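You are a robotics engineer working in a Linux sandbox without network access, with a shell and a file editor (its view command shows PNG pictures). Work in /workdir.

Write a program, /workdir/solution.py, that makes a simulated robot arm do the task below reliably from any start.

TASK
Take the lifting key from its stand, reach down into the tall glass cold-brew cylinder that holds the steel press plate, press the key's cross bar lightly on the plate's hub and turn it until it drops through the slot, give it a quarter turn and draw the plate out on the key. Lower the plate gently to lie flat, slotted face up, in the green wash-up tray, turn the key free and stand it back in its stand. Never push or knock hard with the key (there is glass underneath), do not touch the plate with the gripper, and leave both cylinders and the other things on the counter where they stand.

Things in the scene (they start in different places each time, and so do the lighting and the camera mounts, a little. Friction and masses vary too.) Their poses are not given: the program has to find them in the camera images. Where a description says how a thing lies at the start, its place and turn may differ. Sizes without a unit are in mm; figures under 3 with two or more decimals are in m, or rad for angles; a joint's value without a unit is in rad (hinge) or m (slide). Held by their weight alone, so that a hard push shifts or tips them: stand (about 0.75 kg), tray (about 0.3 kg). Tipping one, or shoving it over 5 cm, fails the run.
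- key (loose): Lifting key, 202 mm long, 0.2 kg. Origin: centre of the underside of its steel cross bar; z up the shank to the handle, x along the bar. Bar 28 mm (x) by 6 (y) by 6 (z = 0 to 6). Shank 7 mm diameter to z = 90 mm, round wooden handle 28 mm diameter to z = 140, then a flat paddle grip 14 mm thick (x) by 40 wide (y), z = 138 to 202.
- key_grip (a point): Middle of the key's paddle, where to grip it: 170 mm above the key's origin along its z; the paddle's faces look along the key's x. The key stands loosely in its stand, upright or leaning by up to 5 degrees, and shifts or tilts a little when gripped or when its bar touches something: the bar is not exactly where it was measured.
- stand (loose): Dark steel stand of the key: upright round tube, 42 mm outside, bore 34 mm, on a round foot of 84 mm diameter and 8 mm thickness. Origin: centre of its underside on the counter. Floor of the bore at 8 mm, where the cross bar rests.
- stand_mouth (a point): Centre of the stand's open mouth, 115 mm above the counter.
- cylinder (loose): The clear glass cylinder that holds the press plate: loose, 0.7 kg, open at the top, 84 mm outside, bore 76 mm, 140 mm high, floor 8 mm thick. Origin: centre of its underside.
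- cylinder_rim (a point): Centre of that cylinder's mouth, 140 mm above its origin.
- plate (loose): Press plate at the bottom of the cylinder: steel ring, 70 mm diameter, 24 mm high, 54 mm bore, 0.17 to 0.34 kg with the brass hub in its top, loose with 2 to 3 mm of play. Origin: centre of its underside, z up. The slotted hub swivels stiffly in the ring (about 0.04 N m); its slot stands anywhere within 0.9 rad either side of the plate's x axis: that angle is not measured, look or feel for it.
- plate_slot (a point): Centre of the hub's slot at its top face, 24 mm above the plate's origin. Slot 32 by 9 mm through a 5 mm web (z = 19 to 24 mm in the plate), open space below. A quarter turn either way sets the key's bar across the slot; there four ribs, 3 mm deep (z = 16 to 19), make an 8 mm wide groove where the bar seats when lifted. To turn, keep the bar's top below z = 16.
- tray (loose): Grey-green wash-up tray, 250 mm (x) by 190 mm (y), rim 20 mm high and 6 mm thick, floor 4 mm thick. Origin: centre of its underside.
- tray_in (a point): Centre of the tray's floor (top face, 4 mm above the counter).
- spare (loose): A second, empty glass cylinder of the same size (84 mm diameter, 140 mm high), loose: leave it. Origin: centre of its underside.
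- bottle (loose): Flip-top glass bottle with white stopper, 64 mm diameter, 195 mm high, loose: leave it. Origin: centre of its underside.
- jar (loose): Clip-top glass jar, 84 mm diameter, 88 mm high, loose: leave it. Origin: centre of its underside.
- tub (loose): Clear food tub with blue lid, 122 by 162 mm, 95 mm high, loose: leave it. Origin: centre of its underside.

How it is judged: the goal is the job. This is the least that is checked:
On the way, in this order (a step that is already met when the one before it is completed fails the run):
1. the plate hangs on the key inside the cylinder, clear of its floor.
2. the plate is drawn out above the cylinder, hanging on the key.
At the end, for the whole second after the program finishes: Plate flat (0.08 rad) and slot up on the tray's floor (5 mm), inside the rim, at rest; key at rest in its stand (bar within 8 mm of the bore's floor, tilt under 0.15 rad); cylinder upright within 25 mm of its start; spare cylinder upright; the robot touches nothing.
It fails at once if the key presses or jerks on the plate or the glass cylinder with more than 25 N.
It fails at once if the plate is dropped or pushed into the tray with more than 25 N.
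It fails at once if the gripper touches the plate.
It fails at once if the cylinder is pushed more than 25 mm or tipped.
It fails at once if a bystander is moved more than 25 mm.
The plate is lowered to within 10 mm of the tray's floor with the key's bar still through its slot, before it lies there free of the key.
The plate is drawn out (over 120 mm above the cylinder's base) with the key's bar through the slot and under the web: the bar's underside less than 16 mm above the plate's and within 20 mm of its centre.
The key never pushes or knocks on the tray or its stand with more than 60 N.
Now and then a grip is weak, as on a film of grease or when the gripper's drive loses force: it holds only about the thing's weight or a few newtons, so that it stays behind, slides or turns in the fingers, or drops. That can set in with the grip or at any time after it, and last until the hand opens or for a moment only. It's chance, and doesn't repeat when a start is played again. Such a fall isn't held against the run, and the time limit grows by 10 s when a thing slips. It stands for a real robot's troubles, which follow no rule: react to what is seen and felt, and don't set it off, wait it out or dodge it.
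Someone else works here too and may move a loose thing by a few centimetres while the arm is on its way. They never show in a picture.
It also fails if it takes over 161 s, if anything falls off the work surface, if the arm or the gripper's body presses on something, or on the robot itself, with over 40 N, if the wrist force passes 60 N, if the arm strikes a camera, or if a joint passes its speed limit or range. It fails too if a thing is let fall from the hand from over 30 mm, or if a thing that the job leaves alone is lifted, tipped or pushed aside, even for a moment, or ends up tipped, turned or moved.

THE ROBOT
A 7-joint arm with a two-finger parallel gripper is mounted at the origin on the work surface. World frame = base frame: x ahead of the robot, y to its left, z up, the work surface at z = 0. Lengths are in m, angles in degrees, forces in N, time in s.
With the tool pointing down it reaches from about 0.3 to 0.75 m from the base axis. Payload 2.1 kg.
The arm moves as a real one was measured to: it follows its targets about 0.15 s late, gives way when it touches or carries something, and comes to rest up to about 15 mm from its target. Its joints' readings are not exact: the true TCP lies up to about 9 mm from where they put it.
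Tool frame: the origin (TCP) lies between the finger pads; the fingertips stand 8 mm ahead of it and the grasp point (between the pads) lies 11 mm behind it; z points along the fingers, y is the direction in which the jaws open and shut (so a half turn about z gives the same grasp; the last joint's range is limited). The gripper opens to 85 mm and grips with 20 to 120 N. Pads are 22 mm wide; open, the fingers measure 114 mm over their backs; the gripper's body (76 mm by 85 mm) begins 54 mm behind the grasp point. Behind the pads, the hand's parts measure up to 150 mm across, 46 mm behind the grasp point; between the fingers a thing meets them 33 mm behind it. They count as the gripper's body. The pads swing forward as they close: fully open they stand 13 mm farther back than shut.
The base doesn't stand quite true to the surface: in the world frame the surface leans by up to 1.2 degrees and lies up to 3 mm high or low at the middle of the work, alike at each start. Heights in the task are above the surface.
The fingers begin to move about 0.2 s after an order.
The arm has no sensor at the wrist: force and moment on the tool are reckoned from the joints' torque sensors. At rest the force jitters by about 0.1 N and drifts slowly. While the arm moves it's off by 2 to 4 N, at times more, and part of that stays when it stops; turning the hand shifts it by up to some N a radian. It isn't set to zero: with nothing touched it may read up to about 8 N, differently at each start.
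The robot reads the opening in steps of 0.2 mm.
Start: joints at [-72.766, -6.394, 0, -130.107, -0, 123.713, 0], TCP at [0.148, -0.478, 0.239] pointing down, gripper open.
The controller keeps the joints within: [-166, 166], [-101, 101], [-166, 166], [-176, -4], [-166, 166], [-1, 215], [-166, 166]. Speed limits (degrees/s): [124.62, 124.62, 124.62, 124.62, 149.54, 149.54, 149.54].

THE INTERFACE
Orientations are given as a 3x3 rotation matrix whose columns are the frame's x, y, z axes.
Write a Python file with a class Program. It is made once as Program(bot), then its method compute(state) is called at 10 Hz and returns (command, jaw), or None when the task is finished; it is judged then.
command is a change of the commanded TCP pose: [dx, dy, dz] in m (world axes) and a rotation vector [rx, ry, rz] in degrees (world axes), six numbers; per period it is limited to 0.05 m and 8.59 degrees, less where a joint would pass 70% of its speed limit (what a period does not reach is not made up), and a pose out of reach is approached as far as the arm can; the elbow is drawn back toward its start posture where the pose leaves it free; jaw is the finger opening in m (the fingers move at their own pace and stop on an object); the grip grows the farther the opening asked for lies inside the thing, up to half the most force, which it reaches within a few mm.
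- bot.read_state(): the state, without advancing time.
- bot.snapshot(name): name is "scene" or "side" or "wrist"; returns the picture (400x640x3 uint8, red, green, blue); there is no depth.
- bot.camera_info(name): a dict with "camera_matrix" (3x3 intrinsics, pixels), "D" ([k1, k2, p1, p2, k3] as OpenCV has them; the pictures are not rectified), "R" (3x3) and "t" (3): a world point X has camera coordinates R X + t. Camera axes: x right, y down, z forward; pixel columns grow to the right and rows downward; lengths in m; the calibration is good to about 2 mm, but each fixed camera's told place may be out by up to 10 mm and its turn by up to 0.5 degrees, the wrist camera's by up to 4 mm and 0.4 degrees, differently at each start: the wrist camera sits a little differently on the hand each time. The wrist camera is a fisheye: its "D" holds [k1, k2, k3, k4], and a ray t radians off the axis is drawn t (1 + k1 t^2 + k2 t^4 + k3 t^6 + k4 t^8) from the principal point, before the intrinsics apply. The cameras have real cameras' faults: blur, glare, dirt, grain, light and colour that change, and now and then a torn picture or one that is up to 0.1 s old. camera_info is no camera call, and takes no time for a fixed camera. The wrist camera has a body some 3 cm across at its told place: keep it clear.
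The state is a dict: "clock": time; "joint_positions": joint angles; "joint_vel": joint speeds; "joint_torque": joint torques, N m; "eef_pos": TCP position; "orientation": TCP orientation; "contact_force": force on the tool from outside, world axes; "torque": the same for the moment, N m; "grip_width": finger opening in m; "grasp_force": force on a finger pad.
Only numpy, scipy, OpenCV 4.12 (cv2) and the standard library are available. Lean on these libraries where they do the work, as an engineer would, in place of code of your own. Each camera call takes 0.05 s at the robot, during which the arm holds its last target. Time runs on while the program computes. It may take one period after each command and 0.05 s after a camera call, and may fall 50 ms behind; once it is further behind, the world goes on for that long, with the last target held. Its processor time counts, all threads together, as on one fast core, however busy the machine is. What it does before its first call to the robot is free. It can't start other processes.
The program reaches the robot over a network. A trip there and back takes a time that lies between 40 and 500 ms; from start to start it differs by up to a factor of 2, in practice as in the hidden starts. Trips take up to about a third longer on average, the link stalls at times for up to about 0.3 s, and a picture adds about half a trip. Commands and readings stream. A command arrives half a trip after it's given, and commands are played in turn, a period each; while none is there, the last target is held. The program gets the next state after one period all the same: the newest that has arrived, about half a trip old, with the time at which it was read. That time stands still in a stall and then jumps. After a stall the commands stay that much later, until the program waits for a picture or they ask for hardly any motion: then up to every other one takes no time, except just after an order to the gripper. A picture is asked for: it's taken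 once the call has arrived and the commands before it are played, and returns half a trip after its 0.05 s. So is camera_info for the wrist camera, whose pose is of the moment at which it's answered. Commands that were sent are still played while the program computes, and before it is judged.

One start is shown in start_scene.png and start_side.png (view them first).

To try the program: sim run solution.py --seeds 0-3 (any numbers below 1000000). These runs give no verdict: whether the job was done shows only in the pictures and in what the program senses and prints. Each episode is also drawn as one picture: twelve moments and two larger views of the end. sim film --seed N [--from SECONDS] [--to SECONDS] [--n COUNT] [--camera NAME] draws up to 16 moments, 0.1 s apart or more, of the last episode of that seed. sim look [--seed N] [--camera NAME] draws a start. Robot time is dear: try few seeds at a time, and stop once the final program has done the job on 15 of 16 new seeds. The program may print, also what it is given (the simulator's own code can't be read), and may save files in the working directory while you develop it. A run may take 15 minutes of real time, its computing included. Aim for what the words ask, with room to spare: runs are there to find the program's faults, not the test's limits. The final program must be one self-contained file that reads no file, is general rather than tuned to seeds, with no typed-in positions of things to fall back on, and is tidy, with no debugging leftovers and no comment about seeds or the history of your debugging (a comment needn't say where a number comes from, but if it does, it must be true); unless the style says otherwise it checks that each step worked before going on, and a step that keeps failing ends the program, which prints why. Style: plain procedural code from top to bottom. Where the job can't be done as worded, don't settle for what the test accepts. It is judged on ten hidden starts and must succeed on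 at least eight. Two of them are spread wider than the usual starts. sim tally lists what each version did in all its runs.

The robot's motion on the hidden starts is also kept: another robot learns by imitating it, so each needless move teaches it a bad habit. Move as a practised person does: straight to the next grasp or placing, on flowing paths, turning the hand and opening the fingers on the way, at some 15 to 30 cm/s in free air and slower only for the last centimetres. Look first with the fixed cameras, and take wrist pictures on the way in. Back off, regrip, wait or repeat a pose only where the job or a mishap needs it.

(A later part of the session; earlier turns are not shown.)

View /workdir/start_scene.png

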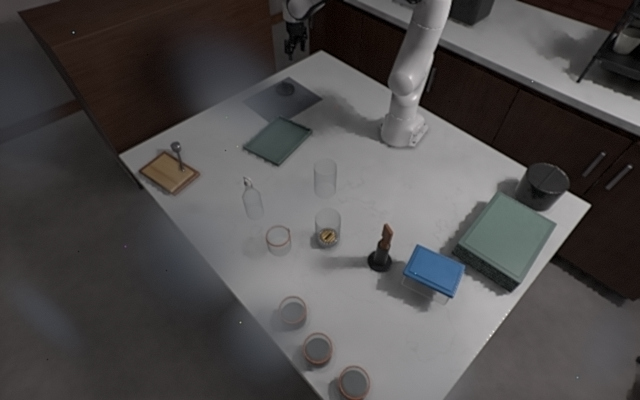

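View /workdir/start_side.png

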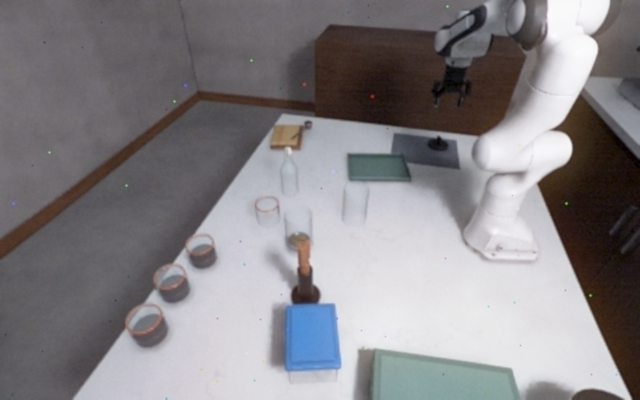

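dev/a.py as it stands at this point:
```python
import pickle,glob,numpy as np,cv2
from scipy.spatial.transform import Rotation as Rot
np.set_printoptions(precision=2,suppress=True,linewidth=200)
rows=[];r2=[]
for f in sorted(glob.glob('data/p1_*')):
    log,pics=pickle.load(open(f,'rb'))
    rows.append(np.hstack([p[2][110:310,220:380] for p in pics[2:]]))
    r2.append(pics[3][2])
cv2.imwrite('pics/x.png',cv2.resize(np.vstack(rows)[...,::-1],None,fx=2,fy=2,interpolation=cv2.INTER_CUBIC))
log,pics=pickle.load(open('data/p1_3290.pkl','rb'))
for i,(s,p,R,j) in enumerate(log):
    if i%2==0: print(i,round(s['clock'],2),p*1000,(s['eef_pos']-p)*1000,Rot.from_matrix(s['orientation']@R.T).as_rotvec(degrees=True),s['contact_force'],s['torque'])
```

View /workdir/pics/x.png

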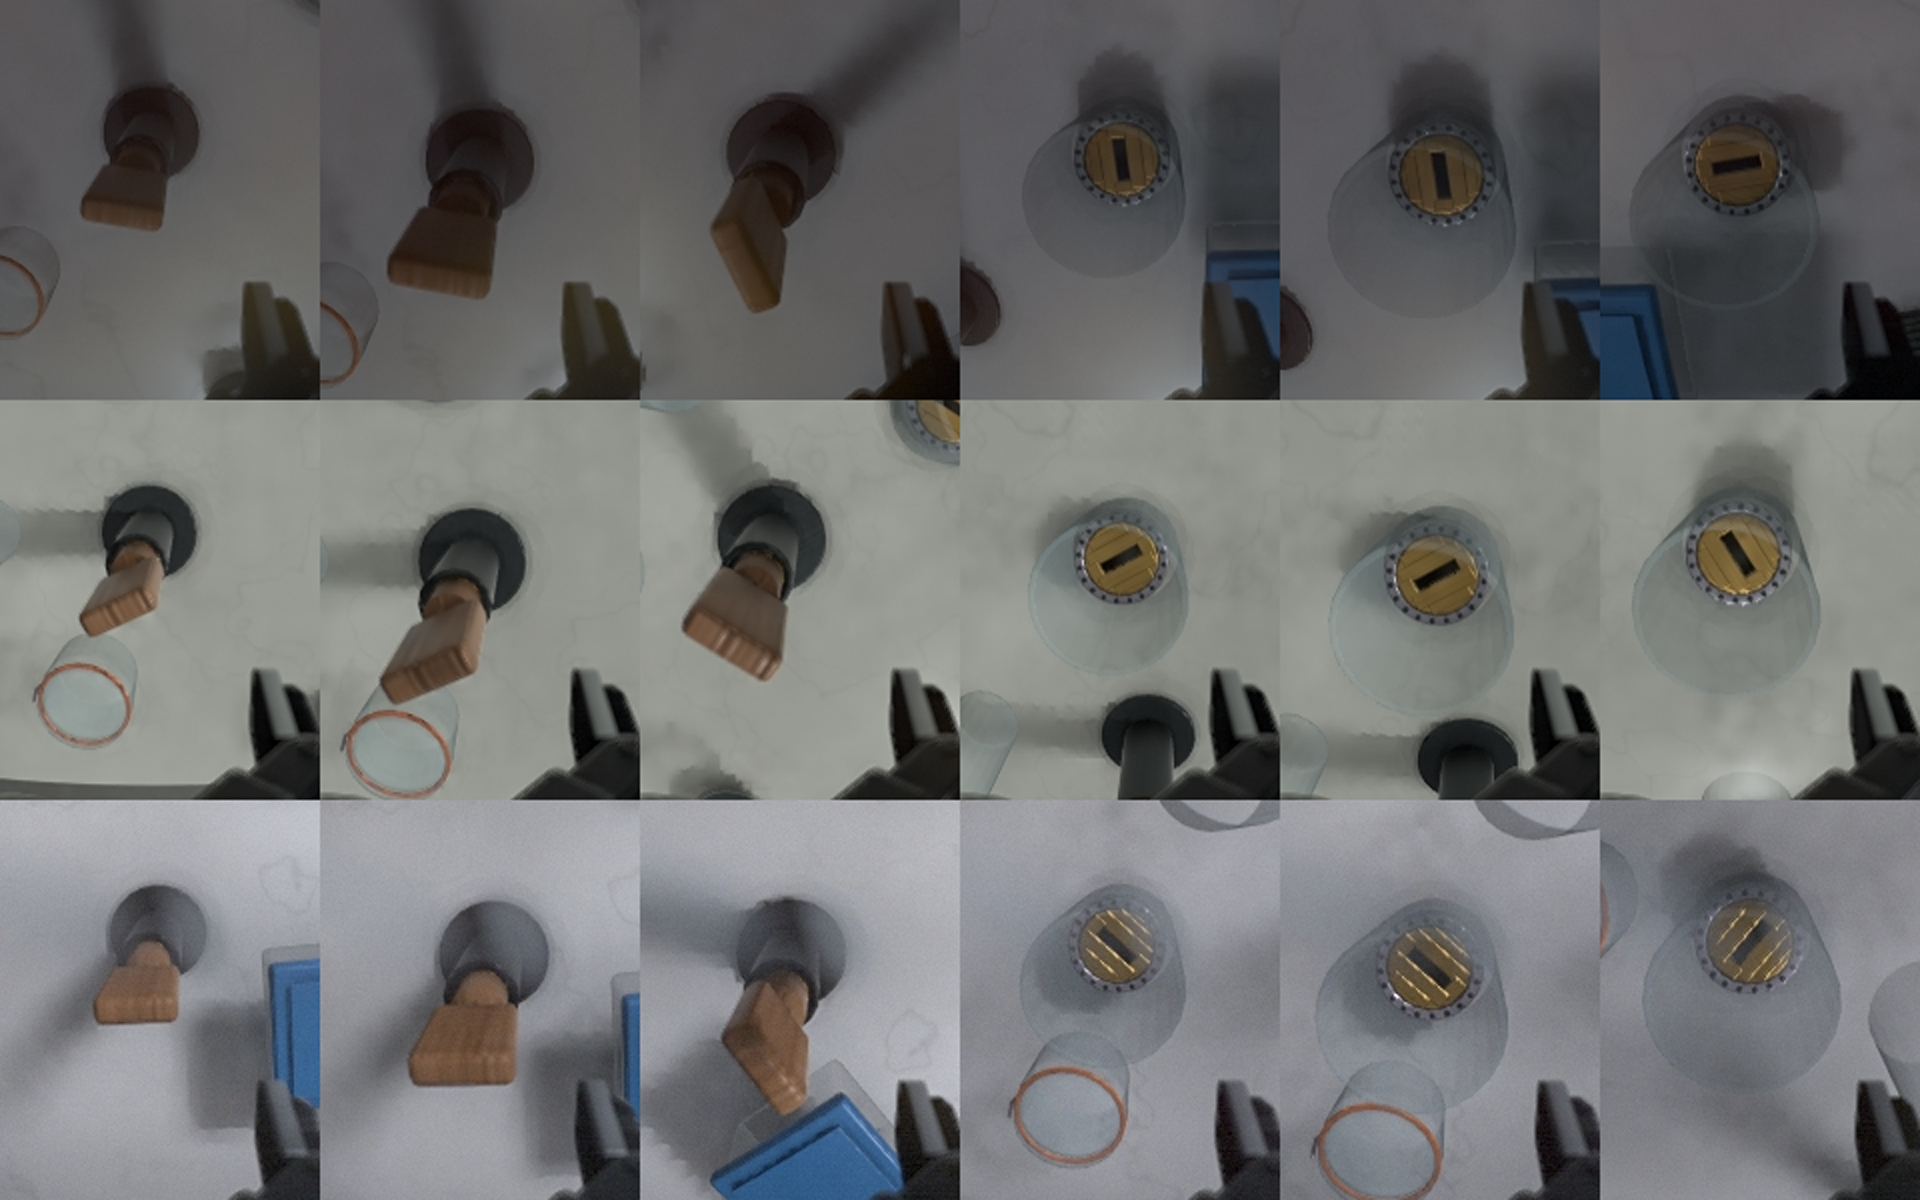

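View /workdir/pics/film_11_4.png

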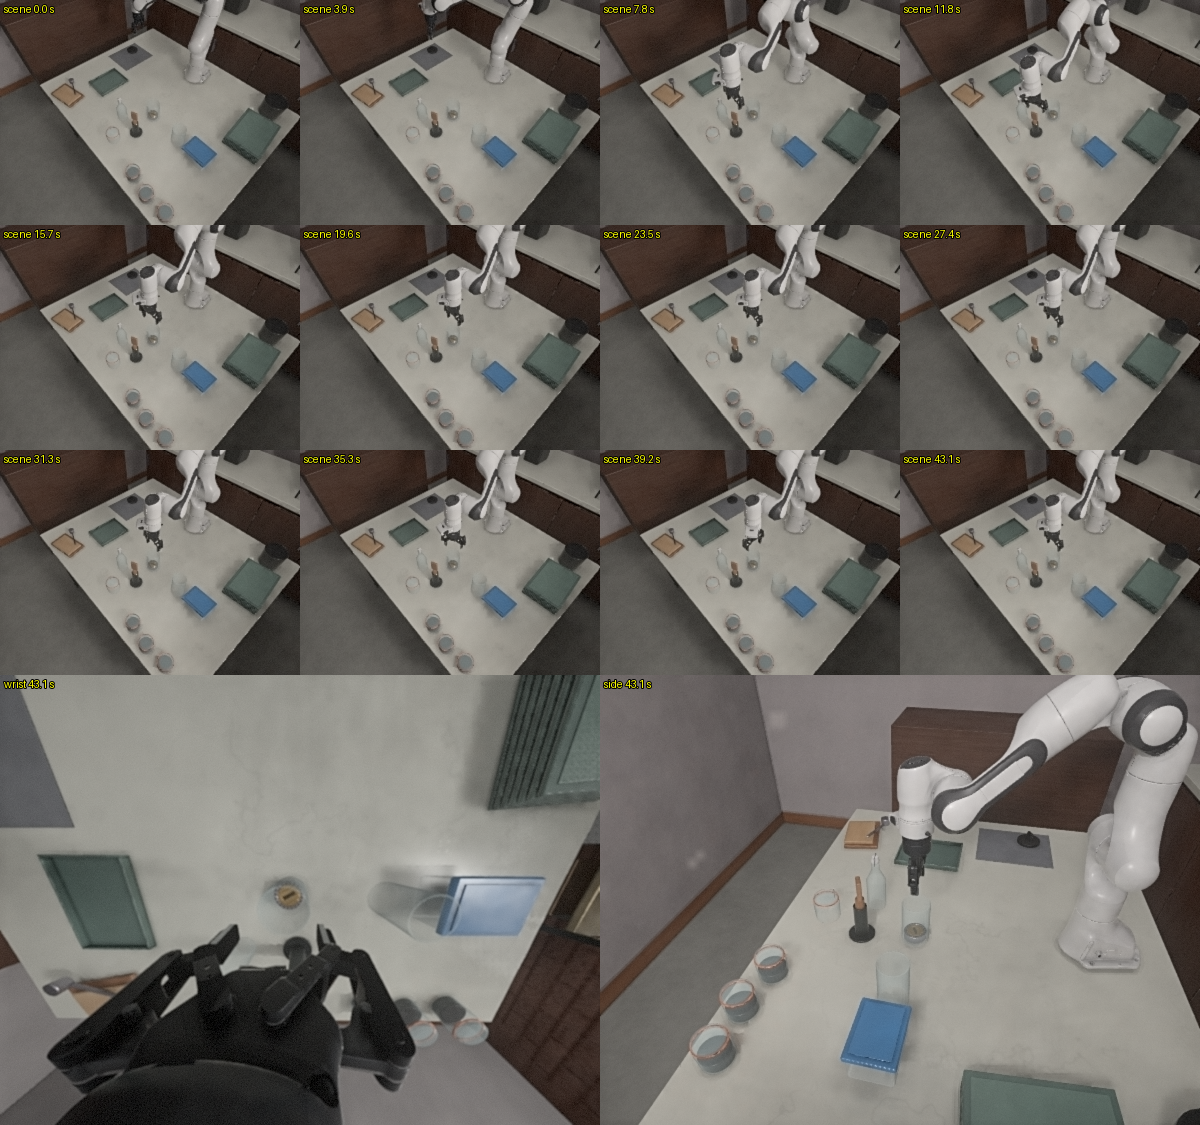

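```bash
cd /workdir; cat > dev/kin.py <<'E'
import numpy as np
from scipy.spatial.transform import Rotation as Rot
A=[0,0,0,.0825,-.0825,0,.088];Dd=[.333,0,.316,0,.384,0,0];AL=np.radians([0,-90,90,90,-90,90,90])
def fk(q,L=0.107):
    T=np.eye(4);zs=[];ps=[]
    for a,d,al,t in zip(A,Dd,AL,np.radians(q)):
        ca,sa,ct,st=np.cos(al),np.sin(al),np.cos(t),np.sin(t)
        T=T@np.array([[ct,-st,0,a],[st*ca,ct*ca,-sa,-d*sa],[st*sa,ct*sa,ca,d*ca],[0,0,0,1]])
        zs.append(T[:3,2]);ps.append(T[:3,3])
    p=T[:3,3]+T[:3,2]*L
    J=np.vstack([np.cross(zs,p-np.array(ps)).T,np.array(zs).T])
    return p,T[:3,:3],J
E
cat > dev/a.py <<'E'
import pickle,glob,numpy as np,cv2
from kin import *
np.set_printoptions(precision=2,suppress=True,linewidth=220)
log,pics=pickle.load(open('data/p1_3290.pkl','rb'))
for i in (0,50,200):
    s=log[i][0];p,R,J=fk(s['joint_positions']);print(R.T@(s['eef_pos']-p)*1000,Rot.from_matrix(R.T@s['orientation']).as_rotvec(degrees=True))
L=.107+(R.T@(s['eef_pos']-p))[2];print(L)
Kq=np.diag([40,30,50,25,35,25,10.]);Kx=np.diag([400,400,400,15,15,15.])
for f in ('3290','3289'):
  log,pics=pickle.load(open(f'data/p1_{f}.pkl','rb'))
  for i in (44,58,80,100,118,140,162,184,206,228,250,280,308):
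    s=log[i][0];_,p,R,_=log[i-1];_,_,J=fk(s['joint_positions'],L)
    e=np.r_[p-s['eef_pos'],Rot.from_matrix(R@s['orientation'].T).as_rotvec()]
    dq=np.linalg.pinv(J)@e
    print(i,s['joint_positions'],np.degrees(dq),(J.T@Kx@J+Kq)@dq)
E
python3 dev/a.py
```

```text
[  0.   -0.  165.4] [ 0.  0. -0.]
[  0.   -0.  165.4] [ 0. -0.  0.]
[  0.   -0.  165.4] [ 0.  0. -0.]
0.27239999999999975
44 [ -7.07  20.48  18.37 -87.46  -7.45 107.84  13.2 ] [-0.05  0.76  0.24  1.28  0.54 -1.54 -0.96] [ 0.95  0.76  1.19  0.07  0.74 -1.02 -0.38]
58 [ -0.6   22.43  10.45 -91.45  -5.12 112.44  11.84] [-0.39 -0.32  0.42 -0.37  0.66  1.09 -1.73] [ 0.94 -1.14  1.67  0.97  0.67  1.22 -0.69]
80 [  0.28  22.44   9.35 -91.45  -4.45 112.55 -48.54] [-0.13 -1.9  -0.04 -2.61  0.89  1.75  1.83] [ 0.02 -1.84  0.2  -0.98  1.13  0.61  0.89]
100 [   4.97   -4.97    2.85 -127.56   -0.77  121.15    7.35] [ 0.08 -0.88 -0.   -1.29  1.11  1.85  0.37] [ 0.71 -0.89  0.61  0.01  1.32  1.3   0.29]
118 [   5.8    -3.1     2.02 -131.46   -0.77  127.32    7.44] [ 0.08  0.05  0.04 -0.24  0.9   1.34  0.43] [ 0.59 -0.38  0.55  0.9   1.08  1.33  0.3 ]
140 [   6.1    -2.24    1.58 -130.49   -0.77  127.65    7.44] [0.09 0.79 0.06 0.69 0.82 0.7  0.35] [0.63 0.07 0.6  1.56 0.99 1.2  0.25]
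162 [   7.25   -2.03    1.48 -130.24   -0.77  127.65    8.38] [0.1  0.8  0.08 0.72 0.81 0.63 0.5 ] [0.66 0.06 0.64 1.58 1.01 1.16 0.3 ]
184 [   7.37   -2.03    1.4  -129.39   -0.77  127.65    8.41] [ 0.08  0.01  0.06  0.53  0.84 -0.8   0.45] [ 0.58 -0.48  0.56  0.69  1.01 -0.3   0.3 ]
206 [   7.63   -2.47    1.32 -130.06   -0.77  127.65    8.58] [ 0.07 -1.14  0.04 -0.71  0.88 -0.49  0.41] [ 0.53 -1.11  0.5  -0.58  1.03 -0.67  0.29]
228 [   7.67   -2.68    0.33 -130.32   -0.77  127.65    8.58] [ 0.02 -1.15 -0.05 -0.74  0.8  -0.42 -0.64] [ 0.43 -1.12  0.36 -0.59  0.72 -0.63 -0.14]
250 [   7.67   -2.68    0.33 -131.17   -0.77  127.65    8.58] [ 0.03 -0.38 -0.07 -0.56  0.77  1.03 -1.26] [ 0.61 -0.6   0.52  0.31  0.6   0.84 -0.42]
280 [   8.51   -2.68   -0.62 -131.17   -0.77  127.65  -80.82] [ 0.07 -0.38  0.01 -0.56  0.71  1.02 -0.52] [ 0.66 -0.6   0.6   0.32  0.71  0.84 -0.13]
308 [   7.94   -2.68   -0.   -131.17   -0.76  127.65    7.36] [ 0.02 -0.38  0.01 -0.55  0.76  1.02  0.61] [ 0.24 -0.6   0.22  0.32  0.92  0.83  0.38]
44 [  -2.17    8.31   23.78 -104.25   -3.52  112.83   22.77] [ 0.21  0.69  0.05  1.1  -0.38 -1.47  0.27] [ 0.35  0.6   0.22  0.11 -0.19 -0.98  0.03]
58 [   6.97   10.94   14.2  -107.96   -3.52  117.43   22.77] [-0.12 -0.24  0.18 -0.26  0.49  1.13 -1.09] [ 0.78 -0.97  1.08  1.13  0.47  1.3  -0.43]
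80 [  11.29   10.94    9.64 -107.95   -2.92  117.67  -37.1 ] [ 0.53 -1.02  0.36 -1.1   0.98  1.12  2.65] [ 2.92 -1.5   2.98  0.31  2.08  0.88  1.03]
100 [  32.      4.95    9.14 -115.65   -1.75  119.01   41.12] [-0.02 -1.01  0.07 -1.43  1.01  1.96  0.45] [ 0.68 -1.16  0.79  0.13  1.21  1.41  0.31]
118 [  35.88    6.27    5.15 -119.76   -1.68  124.88   41.18] [ 0.01  0.13  0.1  -0.09  0.95  1.34  0.37] [ 0.73 -0.45  0.86  1.18  1.15  1.48  0.27]
140 [  37.29    6.69    3.09 -119.16   -1.58  125.12   41.18] [-0.04  0.91  0.14  0.92  1.05  0.71 -0.41] [ 0.92  0.08  1.13  1.87  1.14  1.39 -0.05]
162 [  38.87    7.71    2.22 -117.88   -1.36  125.12   41.18] [0.01 0.92 0.13 1.05 0.93 0.33 0.26] [0.8  0.13 0.96 1.74 1.13 1.06 0.22]
184 [  39.46    7.71    1.62 -117.02   -1.26  125.12   41.18] [-0.    0.23  0.14  0.83  0.98 -1.    0.16] [ 0.82 -0.4   0.99  0.87  1.15 -0.34  0.19]
206 [  40.2     7.71    1.52 -117.2    -1.19  125.12   41.49] [ 0.01 -0.98  0.11 -0.61  0.96 -0.58  0.46] [ 0.69 -1.12  0.83 -0.49  1.16 -0.73  0.31]
228 [  40.24    6.66    0.79 -118.51   -1.18  125.12   41.49] [-0.08 -0.99  0.11 -0.72  1.08 -0.22 -0.38] [ 0.67 -1.17  0.87 -0.36  1.12 -0.41 -0.01]
250 [  40.24    6.66    0.79 -119.38   -1.18  125.12   41.49] [-0.11 -0.3   0.14 -0.5   1.04  1.13 -0.99] [ 0.82 -0.66  1.06  0.53  0.99  1.01 -0.28]
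280 [  39.04    6.66    2.04 -119.38   -1.18  125.12  -47.48] [-0.09 -0.3   0.1  -0.5   0.88  1.12 -0.61] [ 0.6  -0.64  0.79  0.52  0.86  1.   -0.14]
308 [  41.84    6.66   -0.94 -119.38   -0.88  125.12   40.47] [ 0.01 -0.3   0.1  -0.49  0.99  1.11  0.5 ] [ 0.69 -0.67  0.81  0.54  1.21  1.    0.34]
```

```bash
cd /workdir; cat > dev/a.py <<'E'
import pickle,glob,numpy as np,cv2
from kin import *
np.set_printoptions(precision=2,suppress=True,linewidth=220)
L=.2724
Kq=np.diag([40,30,50,25,35,25,10.]);Kx=np.diag([400,400,400,15,15,15.])
q0=np.array([-72.766, -6.394, 0, -130.107, -0, 123.713, 0])
def qd(log,k,it=1):
    q=q0.copy();out=[];p0,R0,_=fk(q,L)
    dp=p0-log[0][0]['eef_pos'];dR=log[0][0]['orientation'].T@R0
    for s,p,R,_ in log:
        p=p+dp;R=R@dR
        for n in range(3):
            pp,RR,J=fk(q,L);Ji=np.linalg.pinv(J)
            q=q+np.degrees(Ji@np.r_[p-pp,Rot.from_matrix(R@RR.T).as_rotvec()])
            if n==0:q=q+k*(np.eye(7)-Ji@J)@(q0-q)
        out.append(q)
    return np.array(out)
I=(44,58,80,100,118,140,162,184,206,228,250,280,308)
for f in ('3290','3289','3292'):
  log,pics=pickle.load(open(f'data/p1_{f}.pkl','rb'))
  for k in (0.02,.03,.05,.08,.1,.2):
    Q=qd(log,k);print(k,np.array([Q[i-3,2]-log[i][0]['joint_positions'][2] for i in I]))
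E
python3 dev/a.py
```

```text
0.02 [20.42 24.59 31.3  35.75 37.79 38.59 39.37 39.42 39.45 39.89 40.13 37.39 40.53]
0.03 [19.13 22.77 29.28 34.5  37.17 38.33 39.27 39.41 39.49 39.95 40.18 37.43 40.55]
0.05 [17.07 20.54 27.46 34.29 37.52 38.67 39.48 39.55 39.61 40.05 40.22 37.47 40.55]
0.08 [14.92 19.05 26.61 35.09 38.15 38.89 39.54 39.59 39.68 40.08 40.21 37.49 40.54]
0.1 [13.93 18.63 26.39 35.58 38.36 38.92 39.54 39.61 39.7  40.09 40.21 37.5  40.53]
0.2 [11.64 18.2  26.06 36.83 38.51 38.88 39.52 39.64 39.75 40.1  40.18 37.53 40.51]
0.02 [26.95 32.3  41.05 43.73 45.69 45.73 45.33 45.63 46.35 47.56 47.58 56.05 48.72]
0.03 [25.67 30.42 38.71 42.41 44.69 44.9  44.64 45.17 46.2  47.69 47.7  55.86 48.74]
0.05 [23.63 28.03 36.56 41.78 44.13 44.36 44.17 44.99 46.33 48.02 47.83 55.49 48.87]
0.08 [21.49 26.31 35.59 41.97 43.85 44.07 43.92 44.99 46.52 48.29 47.81 55.12 49.09]
0.1 [20.48 25.76 35.37 42.16 43.71 43.97 43.84 45.02 46.6  48.38 47.78 54.99 49.19]
0.2 [17.98 25.01 35.11 42.59 43.38 43.82 43.71 45.09 46.74 48.55 47.7  54.78 49.38]
0.02 [33.05 37.08 46.4  44.44 38.76 35.48 33.31 32.89 32.98 32.82 32.63 37.95 34.39]
0.03 [30.42 33.62 42.46 41.47 36.62 34.01 32.32 32.26 32.68 32.71 32.59 37.67 34.36]
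0.05 [26.29 29.52 39.18 39.82 35.63 33.4  31.97 32.11 32.74 32.82 32.63 37.3  34.47]
0.08 [22.17 26.85 37.88 39.57 35.41 33.2  31.87 32.11 32.87 32.91 32.63 36.97 34.69]
0.1 [20.32 26.09 37.61 39.58 35.36 33.14 31.85 32.12 32.93 32.93 32.62 36.84 34.81]
0.2 [16.16 25.2  37.26 39.55 35.23 33.03 31.82 32.14 33.04 32.96 32.59 36.64 35.04]
```

```bash
cd /workdir; sed -i 's/@(q0-q)/@(W*(q0-q))/; s/^def qd(log,k,it=1)/def qd(log,k,W)/' dev/a.py; sed -i '/for k in (0.02/,$d' dev/a.py; cat >> dev/a.py <<'E'
  print(np.array([log[i][0]['joint_positions'][2] for i in I]))
  for W in ([0,0,1,0,0,0,0],[0,0,1,0,1,0,0],[0,1,1,1,1,1,0]):
   for k in (.05,.1,.2):
    Q=qd(log,k,np.array(W));print(W,k,np.array([Q[i-2,2]-log[i][0]['joint_positions'][2] for i in I]))
E
python3 dev/a.py
```

```text
[18.37 10.45  9.35  2.85  2.02  1.58  1.48  1.4   1.32  0.33  0.33 -0.62 -0.  ]
[0, 0, 1, 0, 0, 0, 0] 0.05 [ 5.16  5.58  5.02  3.79  2.28  0.85  0.3  -0.38 -0.67 -0.37 -0.35 -0.79  0.78]
[0, 0, 1, 0, 0, 0, 0] 0.1 [-5.2  -4.33 -4.02 -2.31 -1.8  -1.54 -1.21 -1.31 -1.25 -0.59 -0.42 -0.24  0.73]
[0, 0, 1, 0, 0, 0, 0] 0.2 [-14.04  -9.54  -7.77  -3.23  -2.08  -1.6   -1.36  -1.39  -1.3   -0.46  -0.35   0.32   0.37]
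[0, 0, 1, 0, 1, 0, 0] 0.05 [ 3.81  3.73  2.8   2.31  1.31  0.29 -0.03 -0.57 -0.78 -0.43 -0.39 -0.81  0.77]
[0, 0, 1, 0, 1, 0, 0] 0.1 [-6.52 -5.57 -5.1  -2.73 -1.97 -1.6  -1.22 -1.32 -1.25 -0.59 -0.42 -0.24  0.73]
[0, 0, 1, 0, 1, 0, 0] 0.2 [-14.79  -9.87  -8.16  -3.26  -2.08  -1.6   -1.36  -1.39  -1.3   -0.46  -0.34   0.31   0.36]
[0, 1, 1, 1, 1, 1, 0] 0.05 [ 2.28  1.78  0.7   0.93  0.42 -0.22 -0.32 -0.73 -0.87 -0.48 -0.42 -0.83  0.76]
[0, 1, 1, 1, 1, 1, 0] 0.1 [-7.96 -6.76 -6.03 -3.09 -2.12 -1.65 -1.24 -1.33 -1.25 -0.59 -0.42 -0.24  0.73]
[0, 1, 1, 1, 1, 1, 0] 0.2 [-15.57 -10.12  -8.49  -3.3   -2.09  -1.6   -1.36  -1.39  -1.3   -0.46  -0.35   0.31   0.36]
[23.78 14.2   9.64  9.14  5.15  3.09  2.22  1.62  1.52  0.79  0.79  2.04 -0.94]
[0, 0, 1, 0, 0, 0, 0] 0.05 [ 7.18  7.06  5.63  4.58  3.47  1.62  0.69  0.05 -0.37 -0.37 -0.55  0.63 -0.45]
[0, 0, 1, 0, 0, 0, 0] 0.1 [-5.83 -5.72 -4.95 -4.12 -3.18 -2.6  -1.91 -1.52 -1.35 -0.9  -0.83 -0.52 -0.4 ]
[0, 0, 1, 0, 0, 0, 0] 0.2 [-17.46 -12.84  -8.58  -7.31  -4.88  -3.13  -2.15  -1.61  -1.45  -0.86  -0.8   -1.5    0.29]
[0, 0, 1, 0, 1, 0, 0] 0.05 [ 6.02  5.93  4.6   3.9   2.99  1.28  0.45 -0.12 -0.48 -0.44 -0.6   0.59 -0.47]
[0, 0, 1, 0, 1, 0, 0] 0.1 [-6.9  -6.46 -5.36 -4.3  -3.28 -2.65 -1.94 -1.54 -1.36 -0.91 -0.83 -0.55 -0.39]
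[0, 0, 1, 0, 1, 0, 0] 0.2 [-18.01 -13.03  -8.66  -7.34  -4.9   -3.14  -2.16  -1.62  -1.46  -0.87  -0.81  -1.51   0.31]
[0, 1, 1, 1, 1, 1, 0] 0.05 [ 4.97  4.79  3.51  3.17  2.45  0.92  0.19 -0.29 -0.59 -0.51 -0.64  0.54 -0.48]
[0, 1, 1, 1, 1, 1, 0] 0.1 [-7.83 -7.17 -5.79 -4.5  -3.4  -2.7  -1.96 -1.55 -1.37 -0.91 -0.83 -0.58 -0.38]
[0, 1, 1, 1, 1, 1, 0] 0.2 [-18.47 -13.21  -8.75  -7.38  -4.92  -3.14  -2.17  -1.62  -1.47  -0.87  -0.81  -1.53   0.33]
[30.32 17.95 11.35 -6.64 -3.76 -2.55 -1.28 -1.25 -1.14 -1.14 -1.14  5.61 -3.63]
[0, 0, 1, 0, 0, 0, 0] 0.05 [12.05 11.13  8.47  6.95  3.95  2.64  1.54  1.4   1.25  0.98  1.05  0.21  0.36]
[0, 0, 1, 0, 0, 0, 0] 0.1 [-5.55 -6.26 -5.83  0.6   1.41  1.78  1.17  1.22  1.15  0.99  1.09 -2.11  0.59]
[0, 0, 1, 0, 0, 0, 0] 0.2 [-21.5  -16.05 -10.45   2.9    3.21   2.49   1.34   1.26   1.15   1.07   1.13  -4.35   2.14]
[0, 0, 1, 0, 1, 0, 0] 0.05 [ 9.33  8.71  6.46  5.72  3.21  2.24  1.31  1.26  1.17  0.94  1.03 -0.11  0.3 ]
[0, 0, 1, 0, 1, 0, 0] 0.1 [-7.91 -7.7  -6.53  0.62  1.63  1.94  1.24  1.24  1.15  1.    1.1  -2.46  0.77]
[0, 0, 1, 0, 1, 0, 0] 0.2 [-22.69 -16.41 -10.55   3.22   3.35   2.51   1.33   1.25   1.14   1.07   1.13  -4.57   2.4 ]
[0, 1, 1, 1, 1, 1, 0] 0.05 [ 6.93  6.47  4.57  4.6   2.61  1.96  1.17  1.2   1.13  0.93  1.03 -0.4   0.26]
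[0, 1, 1, 1, 1, 1, 0] 0.1 [-9.84 -8.96 -7.17  0.71  1.87  2.08  1.28  1.25  1.15  1.01  1.1  -2.78  0.94]
[0, 1, 1, 1, 1, 1, 0] 0.2 [-23.59 -16.7  -10.66   3.56   3.46   2.53   1.32   1.25   1.14   1.08   1.13  -4.77   2.6 ]
```

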